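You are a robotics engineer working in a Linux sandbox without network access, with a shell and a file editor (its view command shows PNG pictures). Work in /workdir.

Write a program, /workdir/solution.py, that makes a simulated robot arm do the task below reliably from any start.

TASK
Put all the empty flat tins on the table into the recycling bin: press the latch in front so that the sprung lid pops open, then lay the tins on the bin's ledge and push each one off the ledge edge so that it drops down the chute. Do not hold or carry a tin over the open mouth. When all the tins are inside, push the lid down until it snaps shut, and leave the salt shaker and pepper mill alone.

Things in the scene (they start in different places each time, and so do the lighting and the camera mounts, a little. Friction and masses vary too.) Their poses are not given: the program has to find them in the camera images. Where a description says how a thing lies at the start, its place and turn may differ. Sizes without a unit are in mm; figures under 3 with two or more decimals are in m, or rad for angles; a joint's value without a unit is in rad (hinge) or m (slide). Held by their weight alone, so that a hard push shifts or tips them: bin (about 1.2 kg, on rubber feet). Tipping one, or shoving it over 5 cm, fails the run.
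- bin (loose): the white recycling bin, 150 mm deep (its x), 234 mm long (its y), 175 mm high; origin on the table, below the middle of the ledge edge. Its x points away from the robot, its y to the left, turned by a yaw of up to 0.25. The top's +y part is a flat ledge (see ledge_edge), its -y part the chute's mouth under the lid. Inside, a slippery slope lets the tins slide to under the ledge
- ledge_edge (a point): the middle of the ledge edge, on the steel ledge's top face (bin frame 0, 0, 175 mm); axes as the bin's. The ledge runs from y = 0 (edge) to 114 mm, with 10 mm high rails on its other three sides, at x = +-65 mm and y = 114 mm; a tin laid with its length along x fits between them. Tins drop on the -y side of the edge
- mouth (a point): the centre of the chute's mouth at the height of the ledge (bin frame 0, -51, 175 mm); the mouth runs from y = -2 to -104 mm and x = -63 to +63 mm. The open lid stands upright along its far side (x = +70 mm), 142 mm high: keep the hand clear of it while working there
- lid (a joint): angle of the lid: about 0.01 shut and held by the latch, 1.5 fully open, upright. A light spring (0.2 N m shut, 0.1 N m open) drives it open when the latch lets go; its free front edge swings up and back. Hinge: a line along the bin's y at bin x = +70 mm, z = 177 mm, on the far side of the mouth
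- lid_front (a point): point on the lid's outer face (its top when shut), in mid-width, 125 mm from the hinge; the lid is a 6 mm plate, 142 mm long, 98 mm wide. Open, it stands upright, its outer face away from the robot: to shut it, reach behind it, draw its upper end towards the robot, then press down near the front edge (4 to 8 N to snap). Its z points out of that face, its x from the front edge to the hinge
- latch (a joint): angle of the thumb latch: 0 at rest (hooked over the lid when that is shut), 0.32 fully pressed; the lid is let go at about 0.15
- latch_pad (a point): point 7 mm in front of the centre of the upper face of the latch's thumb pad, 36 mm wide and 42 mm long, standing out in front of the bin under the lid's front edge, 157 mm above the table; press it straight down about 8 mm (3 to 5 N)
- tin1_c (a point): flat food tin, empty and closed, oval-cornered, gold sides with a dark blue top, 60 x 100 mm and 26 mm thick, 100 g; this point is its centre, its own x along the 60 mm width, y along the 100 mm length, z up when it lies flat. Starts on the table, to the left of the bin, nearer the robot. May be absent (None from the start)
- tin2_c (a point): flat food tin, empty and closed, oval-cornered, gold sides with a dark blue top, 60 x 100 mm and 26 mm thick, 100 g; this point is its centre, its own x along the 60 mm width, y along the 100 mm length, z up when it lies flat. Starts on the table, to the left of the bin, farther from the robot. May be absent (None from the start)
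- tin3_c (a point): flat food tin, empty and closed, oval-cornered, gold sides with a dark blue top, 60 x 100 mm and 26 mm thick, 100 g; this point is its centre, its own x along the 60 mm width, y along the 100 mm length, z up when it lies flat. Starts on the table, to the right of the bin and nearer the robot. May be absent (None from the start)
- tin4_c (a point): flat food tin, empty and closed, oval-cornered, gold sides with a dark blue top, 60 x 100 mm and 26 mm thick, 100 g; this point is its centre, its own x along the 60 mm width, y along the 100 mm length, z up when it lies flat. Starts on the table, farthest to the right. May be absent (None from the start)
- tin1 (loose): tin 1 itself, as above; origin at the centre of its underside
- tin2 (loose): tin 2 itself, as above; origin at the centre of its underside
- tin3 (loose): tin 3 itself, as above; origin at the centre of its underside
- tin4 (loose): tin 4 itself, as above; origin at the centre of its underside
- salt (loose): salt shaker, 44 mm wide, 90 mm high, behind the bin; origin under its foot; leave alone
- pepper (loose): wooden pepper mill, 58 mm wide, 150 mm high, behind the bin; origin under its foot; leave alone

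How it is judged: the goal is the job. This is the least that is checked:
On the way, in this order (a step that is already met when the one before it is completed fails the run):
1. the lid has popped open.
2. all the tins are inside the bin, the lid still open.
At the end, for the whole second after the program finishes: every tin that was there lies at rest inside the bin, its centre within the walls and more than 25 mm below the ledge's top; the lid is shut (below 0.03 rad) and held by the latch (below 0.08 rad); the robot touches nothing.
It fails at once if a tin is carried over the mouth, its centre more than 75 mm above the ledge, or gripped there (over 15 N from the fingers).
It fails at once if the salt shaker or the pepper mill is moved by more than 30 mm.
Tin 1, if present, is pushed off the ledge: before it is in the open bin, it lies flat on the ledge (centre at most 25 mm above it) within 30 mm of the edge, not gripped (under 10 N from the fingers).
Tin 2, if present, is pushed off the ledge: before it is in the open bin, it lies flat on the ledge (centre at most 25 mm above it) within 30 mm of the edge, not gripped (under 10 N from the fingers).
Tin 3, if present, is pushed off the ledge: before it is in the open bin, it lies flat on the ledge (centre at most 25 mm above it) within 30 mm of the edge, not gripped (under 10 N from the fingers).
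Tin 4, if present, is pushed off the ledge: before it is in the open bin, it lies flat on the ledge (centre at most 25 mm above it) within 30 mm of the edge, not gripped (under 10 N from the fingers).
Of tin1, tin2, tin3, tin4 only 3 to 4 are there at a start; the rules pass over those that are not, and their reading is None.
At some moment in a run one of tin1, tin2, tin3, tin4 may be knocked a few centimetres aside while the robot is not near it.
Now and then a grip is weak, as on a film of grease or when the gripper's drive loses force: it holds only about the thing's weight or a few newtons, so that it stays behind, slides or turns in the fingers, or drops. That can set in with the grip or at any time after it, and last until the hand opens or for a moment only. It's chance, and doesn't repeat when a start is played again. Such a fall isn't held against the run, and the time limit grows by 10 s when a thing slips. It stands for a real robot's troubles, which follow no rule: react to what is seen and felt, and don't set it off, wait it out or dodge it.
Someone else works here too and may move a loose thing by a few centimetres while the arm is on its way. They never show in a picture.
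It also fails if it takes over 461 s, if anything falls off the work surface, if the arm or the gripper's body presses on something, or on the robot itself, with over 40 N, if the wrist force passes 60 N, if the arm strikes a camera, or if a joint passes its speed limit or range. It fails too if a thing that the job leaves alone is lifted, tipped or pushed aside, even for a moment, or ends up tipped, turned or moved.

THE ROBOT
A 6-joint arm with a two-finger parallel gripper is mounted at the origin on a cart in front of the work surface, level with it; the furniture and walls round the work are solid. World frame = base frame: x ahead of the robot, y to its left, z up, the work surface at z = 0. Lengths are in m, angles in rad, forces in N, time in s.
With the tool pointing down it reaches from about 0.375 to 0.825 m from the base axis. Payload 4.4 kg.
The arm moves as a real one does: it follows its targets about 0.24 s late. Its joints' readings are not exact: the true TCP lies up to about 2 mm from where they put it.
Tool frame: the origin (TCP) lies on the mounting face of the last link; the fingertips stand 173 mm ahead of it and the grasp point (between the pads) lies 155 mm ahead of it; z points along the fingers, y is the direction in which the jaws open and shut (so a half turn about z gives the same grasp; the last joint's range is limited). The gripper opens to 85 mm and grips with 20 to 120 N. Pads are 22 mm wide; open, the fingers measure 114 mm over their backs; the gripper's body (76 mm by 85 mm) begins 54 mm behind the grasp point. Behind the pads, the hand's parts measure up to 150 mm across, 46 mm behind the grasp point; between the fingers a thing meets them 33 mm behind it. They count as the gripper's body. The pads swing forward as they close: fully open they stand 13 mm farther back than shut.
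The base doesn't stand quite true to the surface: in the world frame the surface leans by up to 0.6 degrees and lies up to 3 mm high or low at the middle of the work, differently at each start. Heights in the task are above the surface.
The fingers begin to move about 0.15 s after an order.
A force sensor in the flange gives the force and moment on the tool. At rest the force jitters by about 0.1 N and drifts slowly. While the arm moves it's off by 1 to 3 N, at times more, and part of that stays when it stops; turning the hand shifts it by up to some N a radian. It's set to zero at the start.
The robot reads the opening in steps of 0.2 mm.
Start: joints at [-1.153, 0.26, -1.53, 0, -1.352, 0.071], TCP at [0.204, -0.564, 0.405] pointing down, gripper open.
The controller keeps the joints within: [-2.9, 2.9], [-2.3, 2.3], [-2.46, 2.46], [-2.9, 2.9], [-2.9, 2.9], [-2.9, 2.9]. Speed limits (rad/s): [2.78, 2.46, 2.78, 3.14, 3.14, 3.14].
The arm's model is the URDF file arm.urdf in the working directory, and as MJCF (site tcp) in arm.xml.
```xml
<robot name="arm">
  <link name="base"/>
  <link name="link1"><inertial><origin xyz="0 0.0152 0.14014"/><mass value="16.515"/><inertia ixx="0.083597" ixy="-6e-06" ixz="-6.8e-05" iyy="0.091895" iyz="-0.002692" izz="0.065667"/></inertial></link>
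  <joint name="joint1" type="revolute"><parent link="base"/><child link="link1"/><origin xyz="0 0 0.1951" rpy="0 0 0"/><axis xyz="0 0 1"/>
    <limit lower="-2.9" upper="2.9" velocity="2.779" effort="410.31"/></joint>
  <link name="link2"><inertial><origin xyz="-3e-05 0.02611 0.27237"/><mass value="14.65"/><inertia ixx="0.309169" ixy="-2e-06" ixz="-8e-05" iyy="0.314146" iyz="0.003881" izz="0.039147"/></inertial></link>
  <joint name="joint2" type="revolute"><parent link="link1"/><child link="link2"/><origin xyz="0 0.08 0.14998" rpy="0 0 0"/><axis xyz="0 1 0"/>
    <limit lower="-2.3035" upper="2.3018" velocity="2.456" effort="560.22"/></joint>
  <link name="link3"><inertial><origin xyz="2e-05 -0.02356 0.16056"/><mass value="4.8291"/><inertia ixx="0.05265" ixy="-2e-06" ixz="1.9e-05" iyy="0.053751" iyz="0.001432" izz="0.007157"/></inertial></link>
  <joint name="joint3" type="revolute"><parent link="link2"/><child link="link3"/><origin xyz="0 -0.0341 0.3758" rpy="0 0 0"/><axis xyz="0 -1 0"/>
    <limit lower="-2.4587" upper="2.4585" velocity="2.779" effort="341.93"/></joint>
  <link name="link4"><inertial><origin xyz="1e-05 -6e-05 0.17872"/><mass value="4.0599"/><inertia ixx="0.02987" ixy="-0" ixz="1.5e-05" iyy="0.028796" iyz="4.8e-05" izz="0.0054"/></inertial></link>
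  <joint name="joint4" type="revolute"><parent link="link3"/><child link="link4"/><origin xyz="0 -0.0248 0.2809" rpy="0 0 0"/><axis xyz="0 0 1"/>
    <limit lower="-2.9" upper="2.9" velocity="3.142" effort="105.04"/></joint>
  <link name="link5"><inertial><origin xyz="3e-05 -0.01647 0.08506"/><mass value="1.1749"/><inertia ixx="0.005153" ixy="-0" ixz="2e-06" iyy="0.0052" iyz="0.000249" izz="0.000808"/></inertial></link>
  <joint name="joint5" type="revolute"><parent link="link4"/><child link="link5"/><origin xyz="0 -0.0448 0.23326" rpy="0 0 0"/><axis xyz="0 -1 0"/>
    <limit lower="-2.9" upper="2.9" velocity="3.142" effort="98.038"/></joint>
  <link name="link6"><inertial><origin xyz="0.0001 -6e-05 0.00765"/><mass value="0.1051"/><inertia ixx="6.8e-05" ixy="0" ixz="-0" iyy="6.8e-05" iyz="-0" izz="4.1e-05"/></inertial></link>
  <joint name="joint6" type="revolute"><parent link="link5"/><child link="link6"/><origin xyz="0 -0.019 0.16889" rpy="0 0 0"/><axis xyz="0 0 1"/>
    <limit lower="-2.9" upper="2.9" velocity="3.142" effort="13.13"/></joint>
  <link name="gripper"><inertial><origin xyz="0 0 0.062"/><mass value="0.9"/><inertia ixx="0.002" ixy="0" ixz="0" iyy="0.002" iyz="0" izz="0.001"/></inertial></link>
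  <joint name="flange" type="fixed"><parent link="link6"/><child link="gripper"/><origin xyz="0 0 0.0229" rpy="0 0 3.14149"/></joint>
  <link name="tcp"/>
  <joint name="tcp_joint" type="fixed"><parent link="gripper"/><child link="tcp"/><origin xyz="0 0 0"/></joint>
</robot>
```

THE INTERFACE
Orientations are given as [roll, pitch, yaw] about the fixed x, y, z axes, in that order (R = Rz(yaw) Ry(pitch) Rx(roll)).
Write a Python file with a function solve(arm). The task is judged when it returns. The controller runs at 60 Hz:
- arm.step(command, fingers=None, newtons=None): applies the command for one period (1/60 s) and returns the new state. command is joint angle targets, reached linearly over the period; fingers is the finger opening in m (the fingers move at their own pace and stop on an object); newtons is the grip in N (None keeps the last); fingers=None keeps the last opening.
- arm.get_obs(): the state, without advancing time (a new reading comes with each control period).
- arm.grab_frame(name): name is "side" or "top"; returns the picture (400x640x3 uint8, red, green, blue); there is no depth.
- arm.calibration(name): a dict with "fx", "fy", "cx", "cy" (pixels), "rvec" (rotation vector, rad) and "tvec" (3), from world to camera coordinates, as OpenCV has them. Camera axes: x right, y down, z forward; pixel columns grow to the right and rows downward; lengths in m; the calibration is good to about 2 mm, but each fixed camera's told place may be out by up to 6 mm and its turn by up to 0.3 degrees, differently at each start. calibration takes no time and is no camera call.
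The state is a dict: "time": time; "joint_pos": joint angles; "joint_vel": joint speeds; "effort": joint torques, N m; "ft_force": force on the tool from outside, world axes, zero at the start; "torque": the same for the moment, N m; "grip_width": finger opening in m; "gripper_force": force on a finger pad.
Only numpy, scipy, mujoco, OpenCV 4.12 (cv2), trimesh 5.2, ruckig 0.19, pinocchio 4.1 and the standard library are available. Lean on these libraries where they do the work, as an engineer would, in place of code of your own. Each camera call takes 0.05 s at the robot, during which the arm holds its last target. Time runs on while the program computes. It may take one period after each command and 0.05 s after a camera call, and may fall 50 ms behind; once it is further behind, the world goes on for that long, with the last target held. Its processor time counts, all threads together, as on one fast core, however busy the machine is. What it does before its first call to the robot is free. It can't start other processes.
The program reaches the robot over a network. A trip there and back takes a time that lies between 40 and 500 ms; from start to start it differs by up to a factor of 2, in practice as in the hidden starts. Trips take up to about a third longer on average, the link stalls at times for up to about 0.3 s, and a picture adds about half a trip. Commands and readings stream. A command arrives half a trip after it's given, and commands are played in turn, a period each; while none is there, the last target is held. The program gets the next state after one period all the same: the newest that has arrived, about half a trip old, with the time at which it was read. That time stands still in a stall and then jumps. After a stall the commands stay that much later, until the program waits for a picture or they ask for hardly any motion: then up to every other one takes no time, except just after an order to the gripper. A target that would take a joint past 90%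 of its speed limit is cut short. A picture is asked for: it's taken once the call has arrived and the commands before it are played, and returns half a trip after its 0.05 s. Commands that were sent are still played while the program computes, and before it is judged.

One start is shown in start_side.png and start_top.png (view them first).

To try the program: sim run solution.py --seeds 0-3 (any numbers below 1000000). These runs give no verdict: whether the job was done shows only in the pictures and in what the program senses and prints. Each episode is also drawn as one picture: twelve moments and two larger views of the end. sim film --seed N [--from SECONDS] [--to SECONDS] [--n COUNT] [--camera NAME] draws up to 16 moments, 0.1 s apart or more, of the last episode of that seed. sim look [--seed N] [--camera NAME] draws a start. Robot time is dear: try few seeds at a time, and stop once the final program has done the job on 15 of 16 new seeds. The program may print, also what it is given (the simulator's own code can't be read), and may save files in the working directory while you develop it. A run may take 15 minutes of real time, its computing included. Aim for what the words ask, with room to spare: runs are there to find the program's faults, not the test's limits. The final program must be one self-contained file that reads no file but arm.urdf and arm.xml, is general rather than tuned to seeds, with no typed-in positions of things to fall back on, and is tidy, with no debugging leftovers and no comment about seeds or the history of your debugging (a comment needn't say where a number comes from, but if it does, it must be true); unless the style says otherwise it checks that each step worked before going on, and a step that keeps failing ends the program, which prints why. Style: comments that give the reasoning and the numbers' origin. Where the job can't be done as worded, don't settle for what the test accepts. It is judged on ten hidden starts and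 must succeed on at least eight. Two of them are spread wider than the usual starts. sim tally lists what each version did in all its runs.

View /workdir/start_side.png

View /workdir/start_top.png

```bash
cd /workdir; ls -la; cat arm.xml; sim --help; nproc; python -V
```

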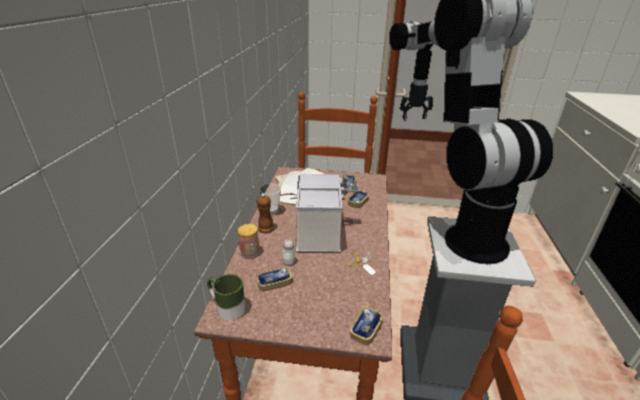

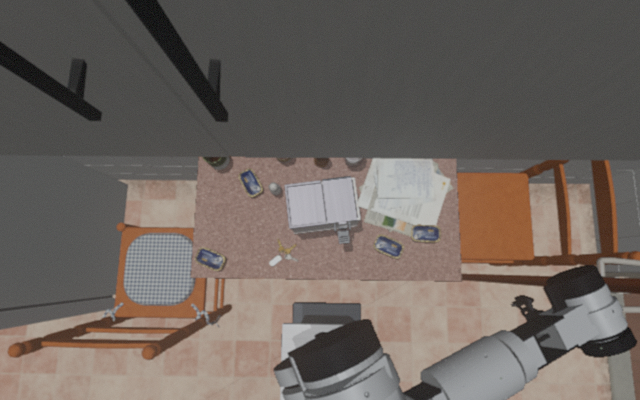

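```text
total 764
drwxr-xr-x  3 agent agent   4096 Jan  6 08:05 .
drwxr-xr-x 23 root  root    4096 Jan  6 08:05 ..
-rw-r--r--  1 agent agent   3034 Jan  1  1970 arm.urdf
-rw-r--r--  1 agent agent   2069 Jan  1  1970 arm.xml
drwxr-xr-x  2 agent agent   4096 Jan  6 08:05 pics
-rw-r--r--  1 agent agent 376319 Jan  1  1970 start_side.png
-rw-r--r--  1 agent agent 381081 Jan  1  1970 start_top.png
<mujoco model="arm">
  <compiler angle="radian" eulerseq="XYZ"/>
  <worldbody>
    <body name="link1" pos="0 0 0.1951" euler="0 0 0">
      <joint name="joint1" axis="0 0 1" range="-2.9 2.9" armature="19.8"/>
      <inertial pos="0 0.0152 0.14014" mass="16.515" fullinertia="0.083597 0.091895 0.065667 -6e-06 -6.8e-05 -0.002692"/>
      <body name="link2" pos="0 0.08 0.14998" euler="0 0 0">
        <joint name="joint2" axis="0 1 0" range="-2.3035 2.3018" armature="60.9"/>
        <inertial pos="-3e-05 0.02611 0.27237" mass="14.65" fullinertia="0.309169 0.314146 0.039147 -2e-06 -8e-05 0.003881"/>
        <body name="link3" pos="0 -0.0341 0.3758" euler="0 0 0">
          <joint name="joint3" axis="0 -1 0" range="-2.4587 2.4585" armature="18.8"/>
          <inertial pos="2e-05 -0.02356 0.16056" mass="4.8291" fullinertia="0.05265 0.053751 0.007157 -2e-06 1.9e-05 0.001432"/>
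          <body name="link4" pos="0 -0.0248 0.2809" euler="0 0 0">
            <joint name="joint4" axis="0 0 1" range="-2.9 2.9" armature="0.999"/>
            <inertial pos="1e-05 -6e-05 0.17872" mass="4.0599" fullinertia="0.02987 0.028796 0.0054 -0 1.5e-05 4.8e-05"/>
            <body name="link5" pos="0 -0.0448 0.23326" euler="0 0 0">
              <joint name="joint5" axis="0 -1 0" range="-2.9 2.9" armature="0.68"/>
              <inertial pos="3e-05 -0.01647 0.08506" mass="1.1749" fullinertia="0.005153 0.0052 0.000808 -0 2e-06 0.000249"/>
              <body name="link6" pos="0 -0.019 0.16889" euler="0 0 0">
                <joint name="joint6" axis="0 0 1" range="-2.9 2.9" armature="0.0923"/>
                <inertial pos="0.0001 -6e-05 0.00765" mass="0.1051" fullinertia="6.8e-05 6.8e-05 4.1e-05 0 -0 -0"/>
                <body name="gripper" pos="0 0 0.0229" euler="0 0 3.14149">
                  <inertial pos="0 0 0.062" mass="0.9" diaginertia="0.002 0.002 0.001"/>
                  <site name="tcp" pos="0 0 0"/>
                </body>
              </body>
            </body>
          </body>
        </body>
      </body>
    </body>
  </worldbody>
</mujoco>usage: sim [-h] {run,look,film,tally} ...

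positional arguments:
  {run,look,film,tally}

options:
  -h, --help            show this help message and exit
4
Python 3.13.15
```

```bash
cd /workdir; for c in run look film tally; do sim $c --help; done; ls pics; mkdir -p data
cat > cap.py <<'E'
import numpy as np, pickle, time, os
def solve(arm):
    o=arm.get_obs(); print(o)
    d={'cal':{n:arm.calibration(n) for n in('side','top')},'obs':o}
    d['img']={n:[] for n in ('side','top')}
    for i in range(3):
        for n in ('side','top'):
            d['img'][n].append(arm.grab_frame(n)); print(arm.get_obs()['time'])
    print(d['cal'])
    pickle.dump(d,open('/workdir/data/cap_%d.pkl'%(time.time()*1000),'wb'))
E
time sim run cap.py --seeds 0-1; ls data pics
```

```text
usage: sim run [-h] [--seeds SEEDS] [--film] program

positional arguments:
  program

options:
  -h, --help     show this help message and exit
  --seeds SEEDS
  --film
usage: sim look [-h] [--seed SEED] [--camera CAMERA]

options:
  -h, --help       show this help message and exit
  --seed SEED
  --camera CAMERA
usage: sim film [-h] [--seed SEED] [--from START] [--to STOP] [--n N]
                [--camera CAMERA]

options:
  -h, --help       show this help message and exit
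  --seed SEED
  --from START
  --to STOP
  --n N
  --camera CAMERA
usage: sim tally [-h] [program]

positional arguments:
  program

options:
  -h, --help  show this help message and exit
seed 0: ran (4.83 s)
  peaks (forces smoothed over 0.04 s; joint_speed as a share of its limit): {'wrist_N': 0.03, 'joint_speed': 0.0}
  printed:
    {'time': 0.0, 'joint_pos': array([-1.15280882e+00,  2.60497801e-01, -1.53042849e+00,  8.03885570e-05,
           -1.35170102e+00,  7.12724644e-02]), 'joint_vel': array([ 0.00162111, -0.00092689, -0.00337791, -0.00132828, -0.00245586,
            0.00014479]), 'effort': array([-1.99570827e-01, -7.21374793e+01,  3.60458761e+01, -1.30331398e+00,
            1.55270214e-02,  1.75253163e-03]), 'ft_force': array([0., 0., 0.]), 'torque': array([-7.54273278e-05, -1.06128660e-03,  6.41983301e-04]), 'gripper_force': 0.0, 'grip_width': 0.085505}
    0.4167
    1.0083
    1.5833
    2.175
    2.7583
    3.35
    {'side': {'fx': 375.7317691185194, 'fy': 375.7317691185194, 'cx': 319.68849863153235, 'cy': 195.77000964268035, 'rvec': array([ 0.15706499, -2.67231505,  1.50343751]), 'tvec': array([0.56013125, 0.1427797 , 1.33391282])}, 'top': {'fx': 388.16436535631914, 'fy': 388.16436535631914, 'cx': 320.85701349200804, 'cy': 201.30680397214843, 'rvec': array([ 2.13156227, -2.1266327 ,  0.18152708]), 'tvec': array([0.02531947, 0.59652244, 1.34292608])}}
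seed 1: ran (4.97 s)
  peaks (forces smoothed over 0.04 s; joint_speed as a share of its limit): {'wrist_N': 0.06, 'joint_speed': 0.0}
  printed:
    {'time': 0.0, 'joint_pos': array([-1.15280195e+00,  2.60510770e-01, -1.53044577e+00,  6.56752876e-05,
           -1.35169691e+00,  7.13063811e-02]), 'joint_vel': array([-5.42458263e-04,  5.38133494e-04, -2.28919996e-03,  1.05128896e-05,
            2.63317257e-03,  2.30130411e-03]), 'effort': array([ 4.02048848e-01, -7.23335891e+01,  3.60206984e+01, -1.27001561e+00,
            1.26532220e-02,  4.13422320e-03]), 'ft_force': array([0., 0., 0.]), 'torque': array([0.01230092, 0.00820014, 0.00463512]), 'gripper_force': 0.0, 'grip_width': 0.085505}
    0.4333
    1.0417
    1.65
    2.2583
    2.8667
    3.4833
    {'side': {'fx': 375.7317691185194, 'fy': 375.7317691185194, 'cx': 319.68849863153235, 'cy': 195.77000964268035, 'rvec': array([ 0.14670646, -2.69899396,  1.49897396]), 'tvec': array([0.55651203, 0.13730034, 1.36109049])}, 'top': {'fx': 388.16436535631914, 'fy': 388.16436535631914, 'cx': 320.85701349200804, 'cy': 201.30680397214843, 'rvec': array([ 2.13077005, -2.17110731,  0.15822441]), 'tvec': array([0.02011547, 0.5623918 , 1.35469518])}}
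2 run
data:
cap_1799222758118.pkl
cap_1799222758520.pkl

pics:

real	0m19.162s
user	0m0.038s
sys	0m0.008s
```

```bash
cd /workdir; ls -R . | head -30; time sim look --seed 3; sim look --seed 3 --camera top;  sim look --seed 3 --camera foo; ls -R .
cat > v.py <<'E'
import pickle,glob,cv2,numpy as np
for i,f in enumerate(sorted(glob.glob('data/cap*'))):
    d=pickle.load(open(f,'rb'))
    t=np.mean(d['img']['top'],0);s=np.mean(d['img']['side'],0)
    print(np.std(np.array(d['img']['top'],float),0).mean())
    for n in d['cal']:
        c=d['cal'][n];R=cv2.Rodrigues(c['rvec'])[0];print(n,-R.T@c['tvec'])
    a=cv2.resize(t[140:300,180:480],None,fx=5,fy=5,interpolation=cv2.INTER_CUBIC)
    b=cv2.resize(s[160:360,180:420],None,fx=5,fy=5,interpolation=cv2.INTER_CUBIC)
    cv2.imwrite(f'pics/t{i}.png',a[...,::-1]);cv2.imwrite(f'pics/s{i}.png',b[...,::-1])
E
python v.py
```

View /workdir/pics/t0.png

View /workdir/pics/s0.png

```text
.:
arm.urdf
arm.xml
cap.py
data
pics
start_side.png
start_top.png

./data:
cap_1799222758118.pkl
cap_1799222758520.pkl

./pics:
picture: /workdir/pics/look_1.png
picture: /workdir/pics/look_2.png
.:
arm.urdf
arm.xml
cap.py
data
pics
start_side.png
start_top.png

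./data:
cap_1799222758118.pkl
cap_1799222758520.pkl

./pics:
look_1.png
look_2.png
1.423510701639198
side [0.43830808 1.13649726 0.83509542]
top [0.36684831 0.0196083  1.42018521]
1.3635347506637978
side [0.4139499  1.12649861 0.82042845]
top [0.35556634 0.02158568 1.42584614]

real	0m6.996s
user	0m0.024s
sys	0m0.021s
refused: cameras: side, top
[ WARN:0@0.098] global loadsave.cpp:1063 imwrite_ Unsupported depth image for selected encoder is fallbacked to CV_8U.
```

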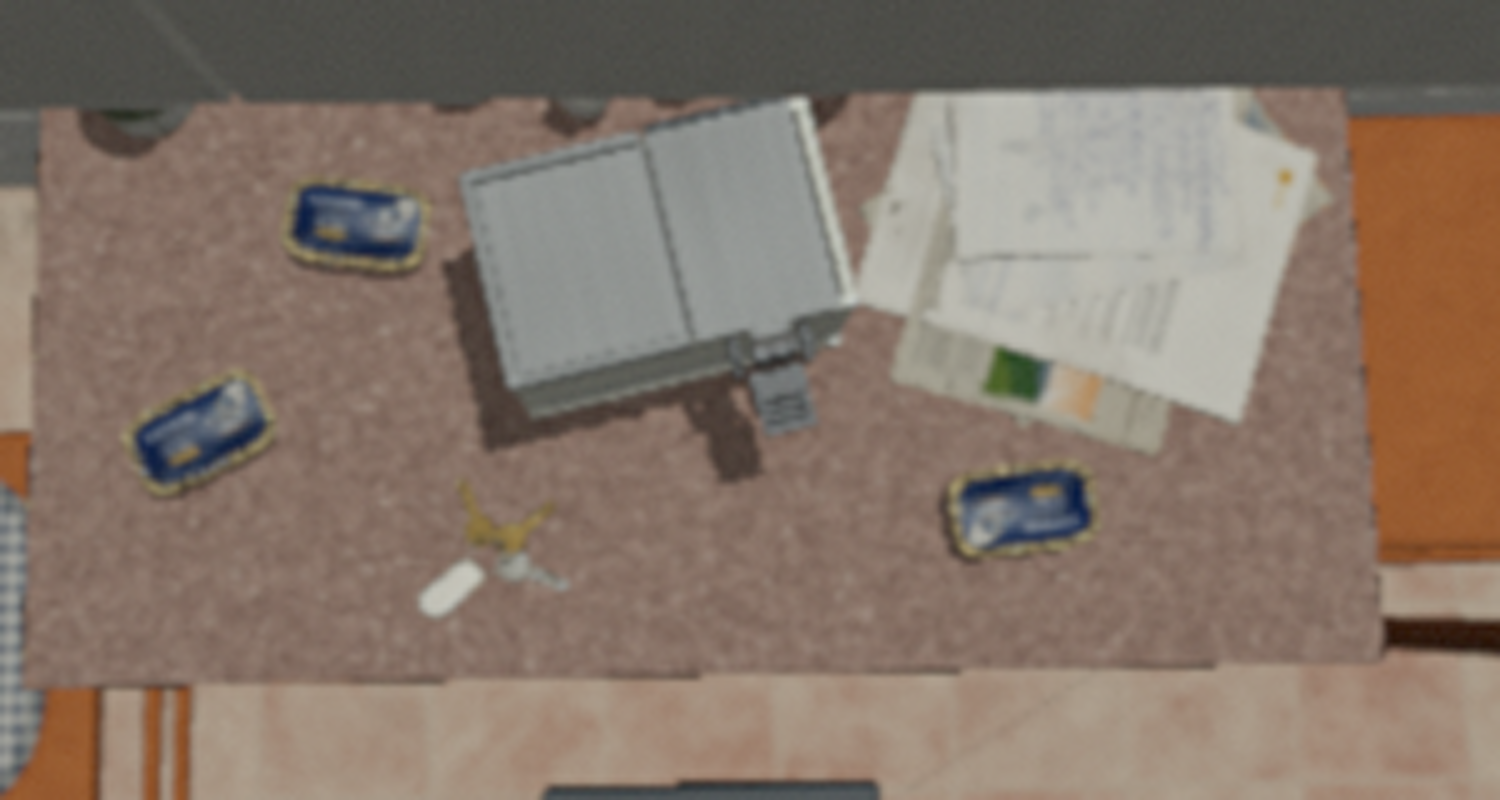

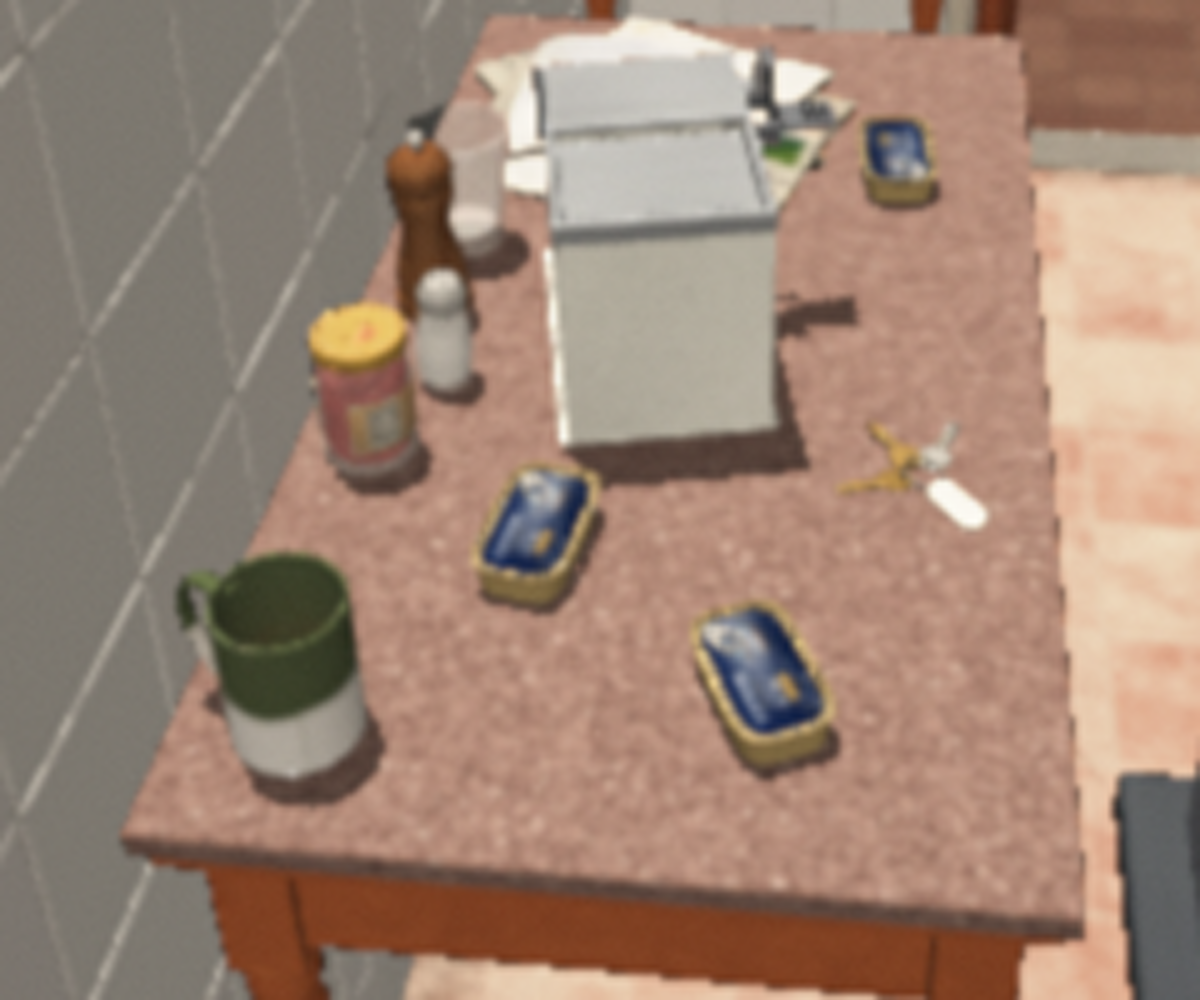

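```bash
cd /workdir; sed -i 's/range(3)/range(2)/; /print(/{/grab_frame/!d}; s/; print(arm.get_obs.*//' cap.py; sed -i "s/^    d={'cal'/    o=arm.get_obs()\n    d={'cal'/" cap.py; cat cap.py; for s in 2 3 4 5 6 7 8 9 10 11; do sim run cap.py --seeds $s | head -1; done
cat > v.py <<'E'
import pickle,glob,cv2,numpy as np
T=[];S=[]
for i,f in enumerate(sorted(glob.glob('data/cap*'))):
    d=pickle.load(open(f,'rb'))
    t=np.mean(d['img']['top'],0);s=np.mean(d['img']['side'],0)
    for n in d['cal']:
        c=d['cal'][n];R=cv2.Rodrigues(c['rvec'])[0];print(n,(-R.T@c['tvec']).round(3),end=' ')
    print()
    T.append(cv2.resize(t[130:300,170:490],None,fx=2,fy=2,interpolation=cv2.INTER_CUBIC))
    S.append(cv2.resize(s[150:370,180:420],None,fx=2,fy=2,interpolation=cv2.INTER_CUBIC))
g=lambda L,n:np.vstack([np.hstack(L[i:i+n]) for i in range(0,len(L),n)]).clip(0,255).astype('uint8')[...,::-1]
cv2.imwrite('pics/T.png',g(T,3));cv2.imwrite('pics/S.png',g(S,4))
E
python v.py
```

View /workdir/pics/T.png

View /workdir/pics/S.png

```text
import numpy as np, pickle, time, os
def solve(arm):
    o=arm.get_obs()
    d={'cal':{n:arm.calibration(n) for n in('side','top')},'obs':o}
    d['img']={n:[] for n in ('side','top')}
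    for i in range(2):
        for n in ('side','top'):
            d['img'][n].append(arm.grab_frame(n))
    pickle.dump(d,open('/workdir/data/cap_%d.pkl'%(time.time()*1000),'wb'))
seed 2: ran (2.97 s)
seed 3: ran (3.88 s)
seed 4: ran (3.68 s)
seed 5: ran (3.02 s)
seed 6: ran (3.44 s)
seed 7: ran (3.46 s)
seed 8: ran (2.9 s)
seed 9: ran (2.9 s)
seed 10: ran (4.12 s)
seed 11: ran (4.14 s)
side [0.438 1.136 0.835] top [0.367 0.02  1.42 ] 
side [0.414 1.126 0.82 ] top [0.356 0.022 1.426] 
side [0.435 1.125 0.837] top [3.390e-01 1.000e-03 1.446e+00] 
side [0.405 1.126 0.826] top [0.342 0.007 1.438] 
side [0.425 1.139 0.837] top [0.366 0.02  1.419] 
side [0.442 1.119 0.829] top [0.332 0.005 1.444] 
side [0.423 1.125 0.841] top [ 0.35  -0.004  1.45 ] 
side [0.412 1.105 0.815] top [0.35  0.016 1.416] 
side [0.445 1.14  0.828] top [0.336 0.025 1.438] 
side [0.438 1.114 0.815] top [0.339 0.018 1.443] 
side [0.434 1.148 0.818] top [0.354 0.008 1.452] 
side [0.416 1.131 0.81 ] top [0.327 0.02  1.413]
```

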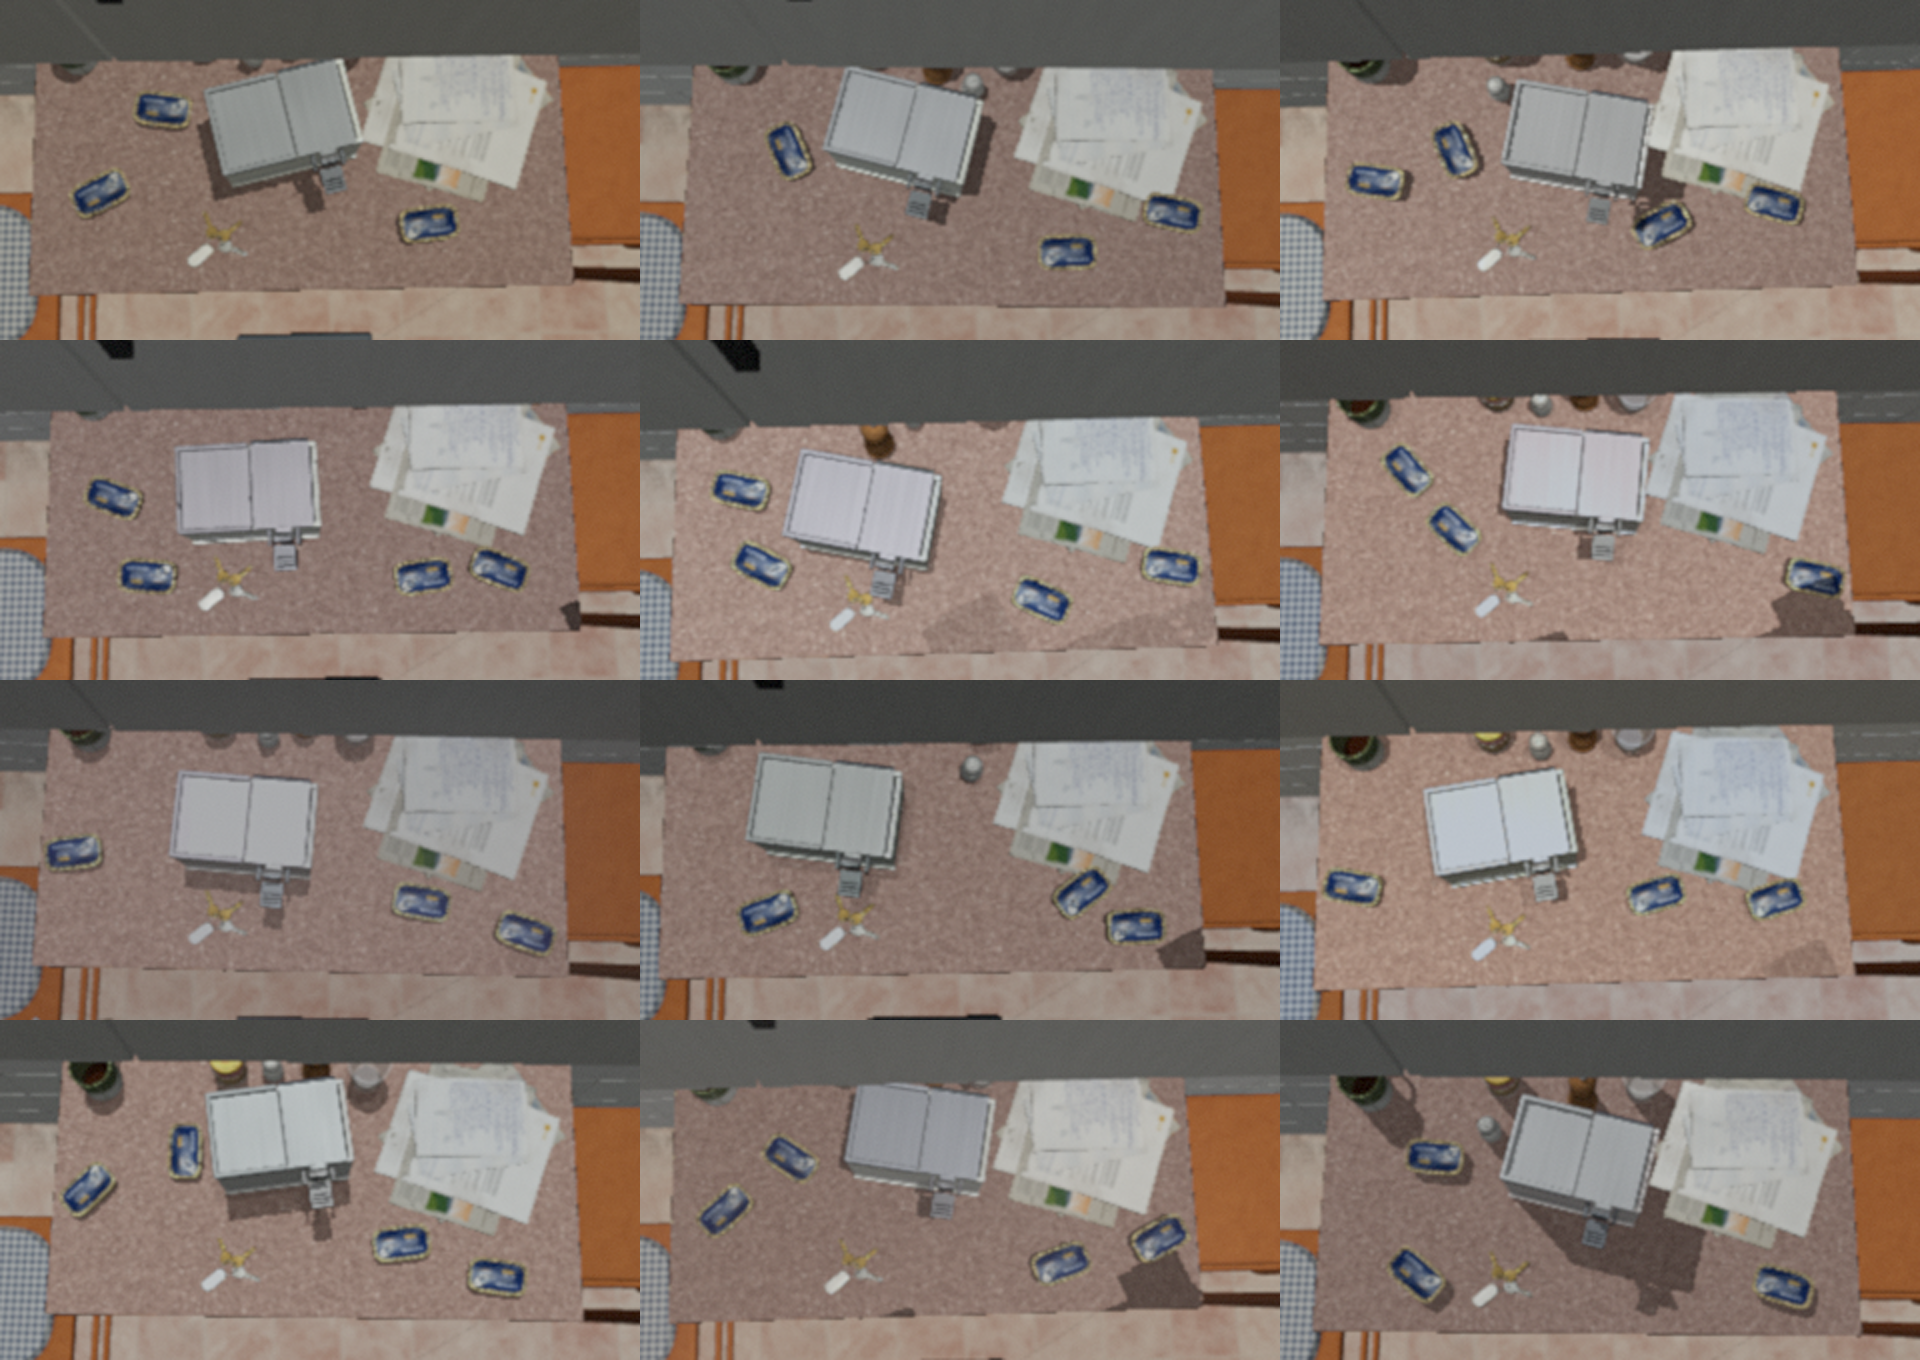

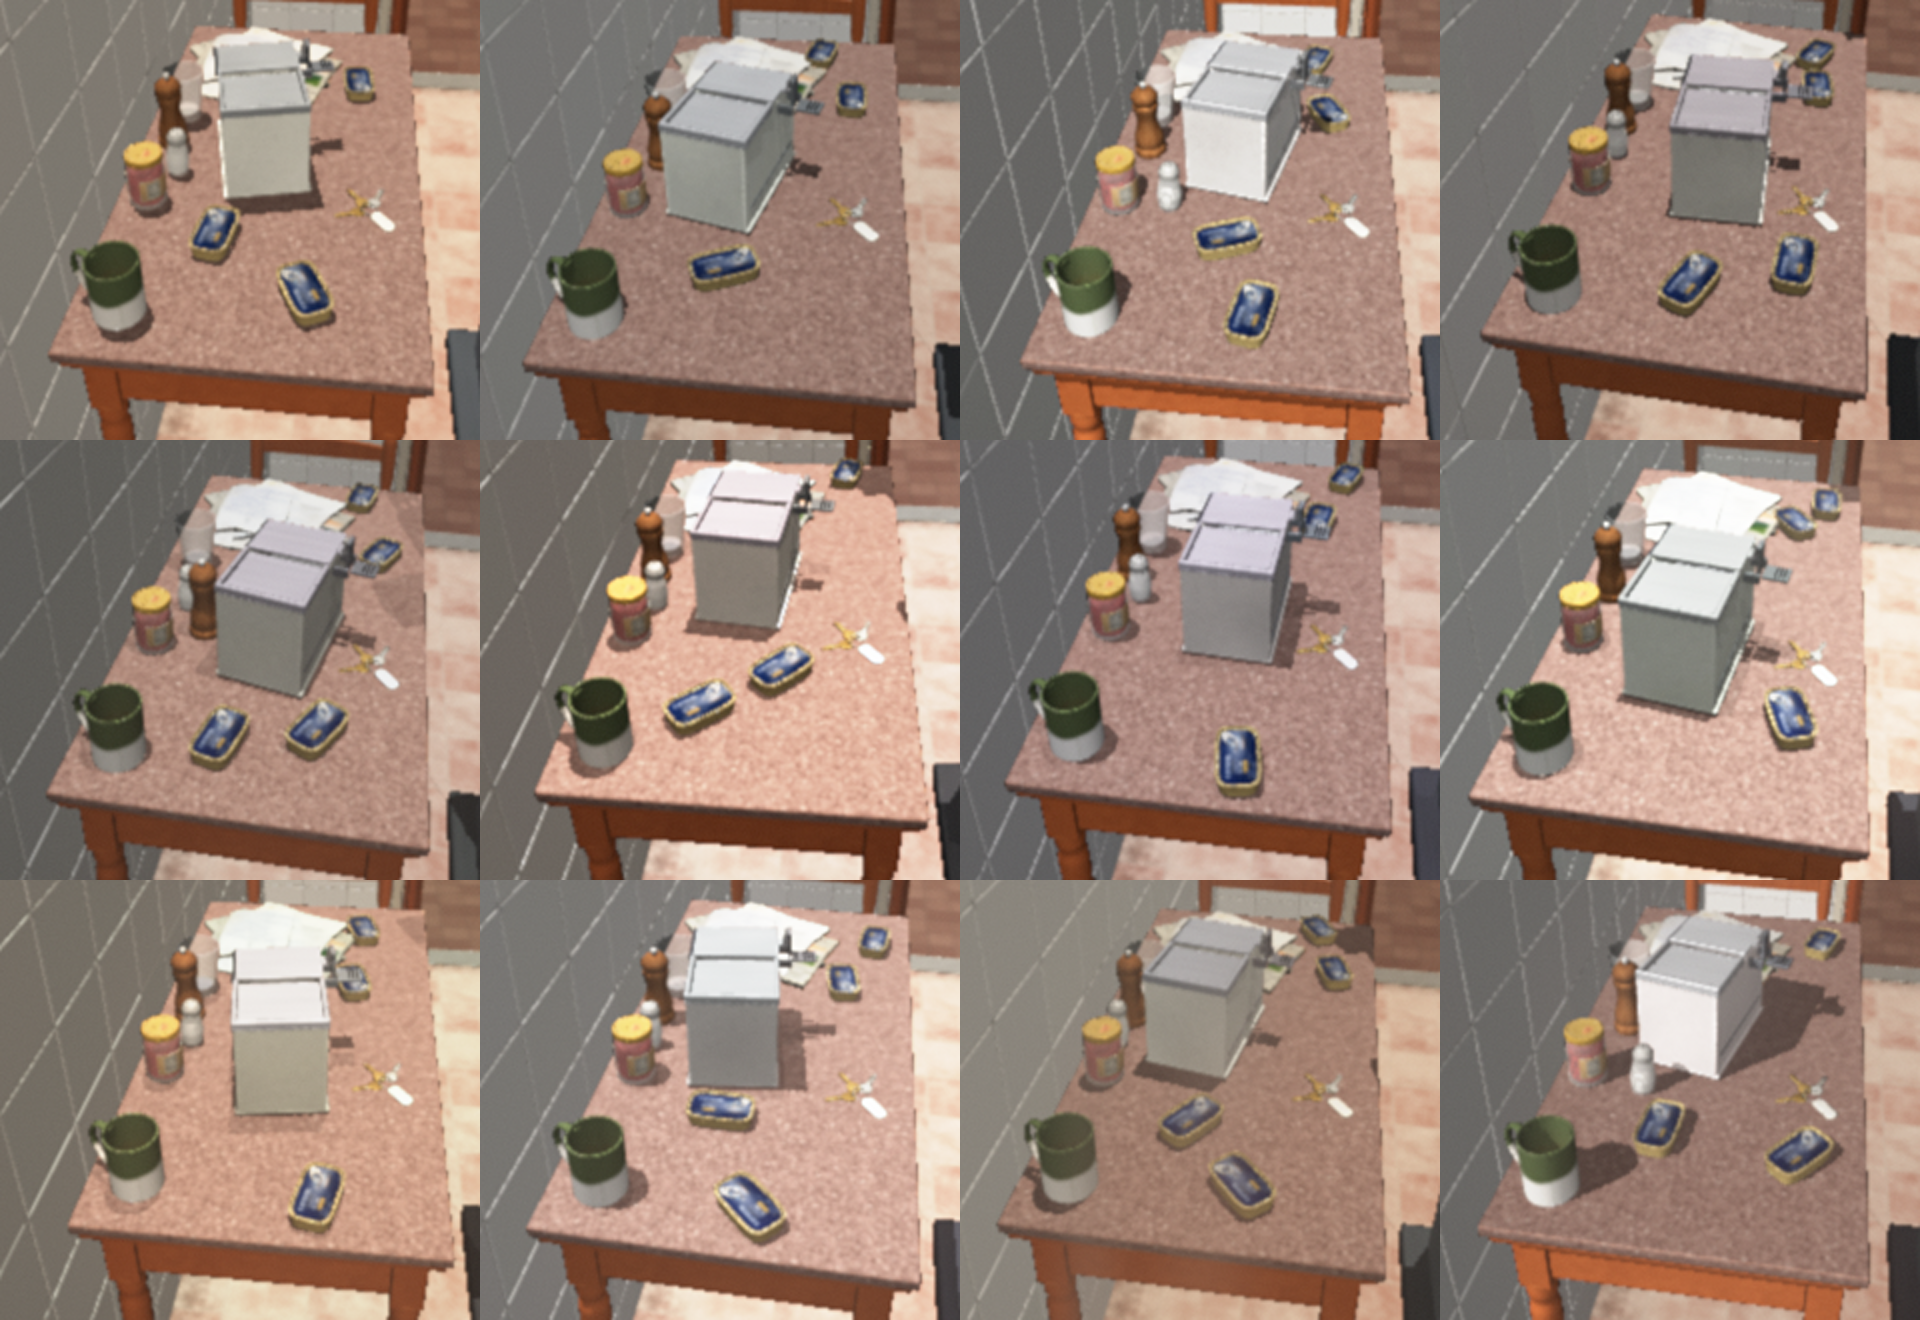

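```bash
cd /workdir; cat > geo.py <<'E'
import pickle,glob,cv2,numpy as np
from scipy.optimize import minimize
D=[pickle.load(open(f,'rb')) for f in sorted(glob.glob('data/cap*'))]
class C:
    def __init__(s,c):
        s.R=cv2.Rodrigues(c['rvec'])[0];s.t=c['tvec'];s.f=np.array([c['fx'],c['fy']]);s.c=np.array([c['cx'],c['cy']]);s.o=-s.R.T@s.t
    def p(s,P):
        X=P@s.R.T+s.t;return X[...,:2]/X[...,2:]*s.f+s.c
    def b(s,uv,z):
        d=s.R.T@np.r_[(np.array(uv)-s.c)/s.f,1];return s.o+d*(z-s.o[2])/d[2]
def samp(im,uv): return cv2.remap(im,uv[...,0].astype('f4'),uv[...,1].astype('f4'),cv2.INTER_CUBIC)
def W(p,P):
    c,s=np.cos(p[2]),np.sin(p[2]);return P@np.array([[c,s,0],[-s,c,0],[0,0,1]])+[p[0],p[1],0]
if __name__=='__main__':
  A=[];b=[];poses=[];acc=[]
  for d in D:
    c=C(d['cal']['top']);im=np.mean(d['img']['top'],0).astype('f4')
    xs=np.arange(.6,.8,.001);P=np.stack(np.broadcast_arrays(xs[:,None],np.arange(-.38,-.28,.005)[None],0.),-1)
    g=samp(im,c.p(P)).mean((1,2));xe=xs[np.argmin(np.diff(g))]
    A.append([1,-(c.o[0]-xe)/c.o[2]]);b.append(xe)
    G=cv2.GaussianBlur(im,(0,0),.6)
    pts=[];nr=[]
    for (a,e,n) in [((-.075,-.117),(-.075,.117),(1,0)),((.075,-.117),(.075,.117),(1,0)),((-.075,.117),(.075,.117),(0,1)),((-.075,-.117),(.075,-.117),(0,1)),((-.06,0),(.06,0),(0,1))]:
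        for t in np.linspace(.05,.95,20): pts.append(np.r_[np.array(a)*t+np.array(e)*(1-t),.18]);nr.append(np.r_[n,0])
    pts=np.array(pts);nr=np.array(nr)*.003
    def sc(ps):
        U=np.array([c.p(W(p,np.r_[pts+nr,pts-nr])) for p in ps]);v=samp(G,U)
        return np.sqrt(np.abs(v[:,:100]-v[:,100:]).sum(-1)).mean(1)
    ps=np.array([(x,y,a) for x in np.arange(.45,.65,.005) for y in np.arange(-.1,.15,.005) for a in np.arange(-.3,.31,.05)])
    p=ps[np.argmax(sc(ps))];p=minimize(lambda p:-sc([p])[0],p,method='Nelder-Mead',options=dict(initial_simplex=p+np.r_[np.zeros((1,3)),np.diag([.003,.003,.03])])).x
    print(xe.round(3),p.round(3));poses.append(p)
    P=np.stack(np.broadcast_arrays(np.arange(.12,-.18,-.0005)[:,None],np.arange(.15,-.15,-.0005)[None],.18),-1)
    acc.append(samp(im,c.p(W(p,P))))
  print('cabinet x,z',np.linalg.lstsq(np.array(A),np.array(b),rcond=None)[0])
  pickle.dump(poses,open('data/poses.pkl','wb'))
  m=cv2.resize(np.mean(acc,0),None,fx=2,fy=2)
  for k in range(0,1200,40):
    cv2.putText(m,str(150-k//4),(k,15),0,.35,(255,255,0));cv2.putText(m,str(120-k//4),(0,k),0,.35,(255,255,0))
    for j in range(0,1200,40): m[j,k]=(255,0,0)
  cv2.imwrite('pics/a.png',(m*1.3).clip(0,255).astype('u1')[...,::-1])
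E
python geo.py
```

View /workdir/pics/a.png

```text
0.729 [0.591 0.041 0.217]
0.749 [ 0.607  0.087 -0.232]
0.763 [ 0.578  0.02  -0.203]
0.731 [0.544 0.104 0.053]
0.722 [ 0.55   0.135 -0.208]
0.766 [ 0.584  0.019 -0.103]
0.757 [ 0.56   0.101 -0.051]
0.734 [ 0.562  0.066 -0.134]
0.78 [0.577 0.141 0.154]
0.798 [0.629 0.069 0.131]
0.744 [ 0.612  0.03  -0.156]
0.773 [ 0.589  0.021 -0.231]
cabinet x,z [0.47805065 0.97062668]
```

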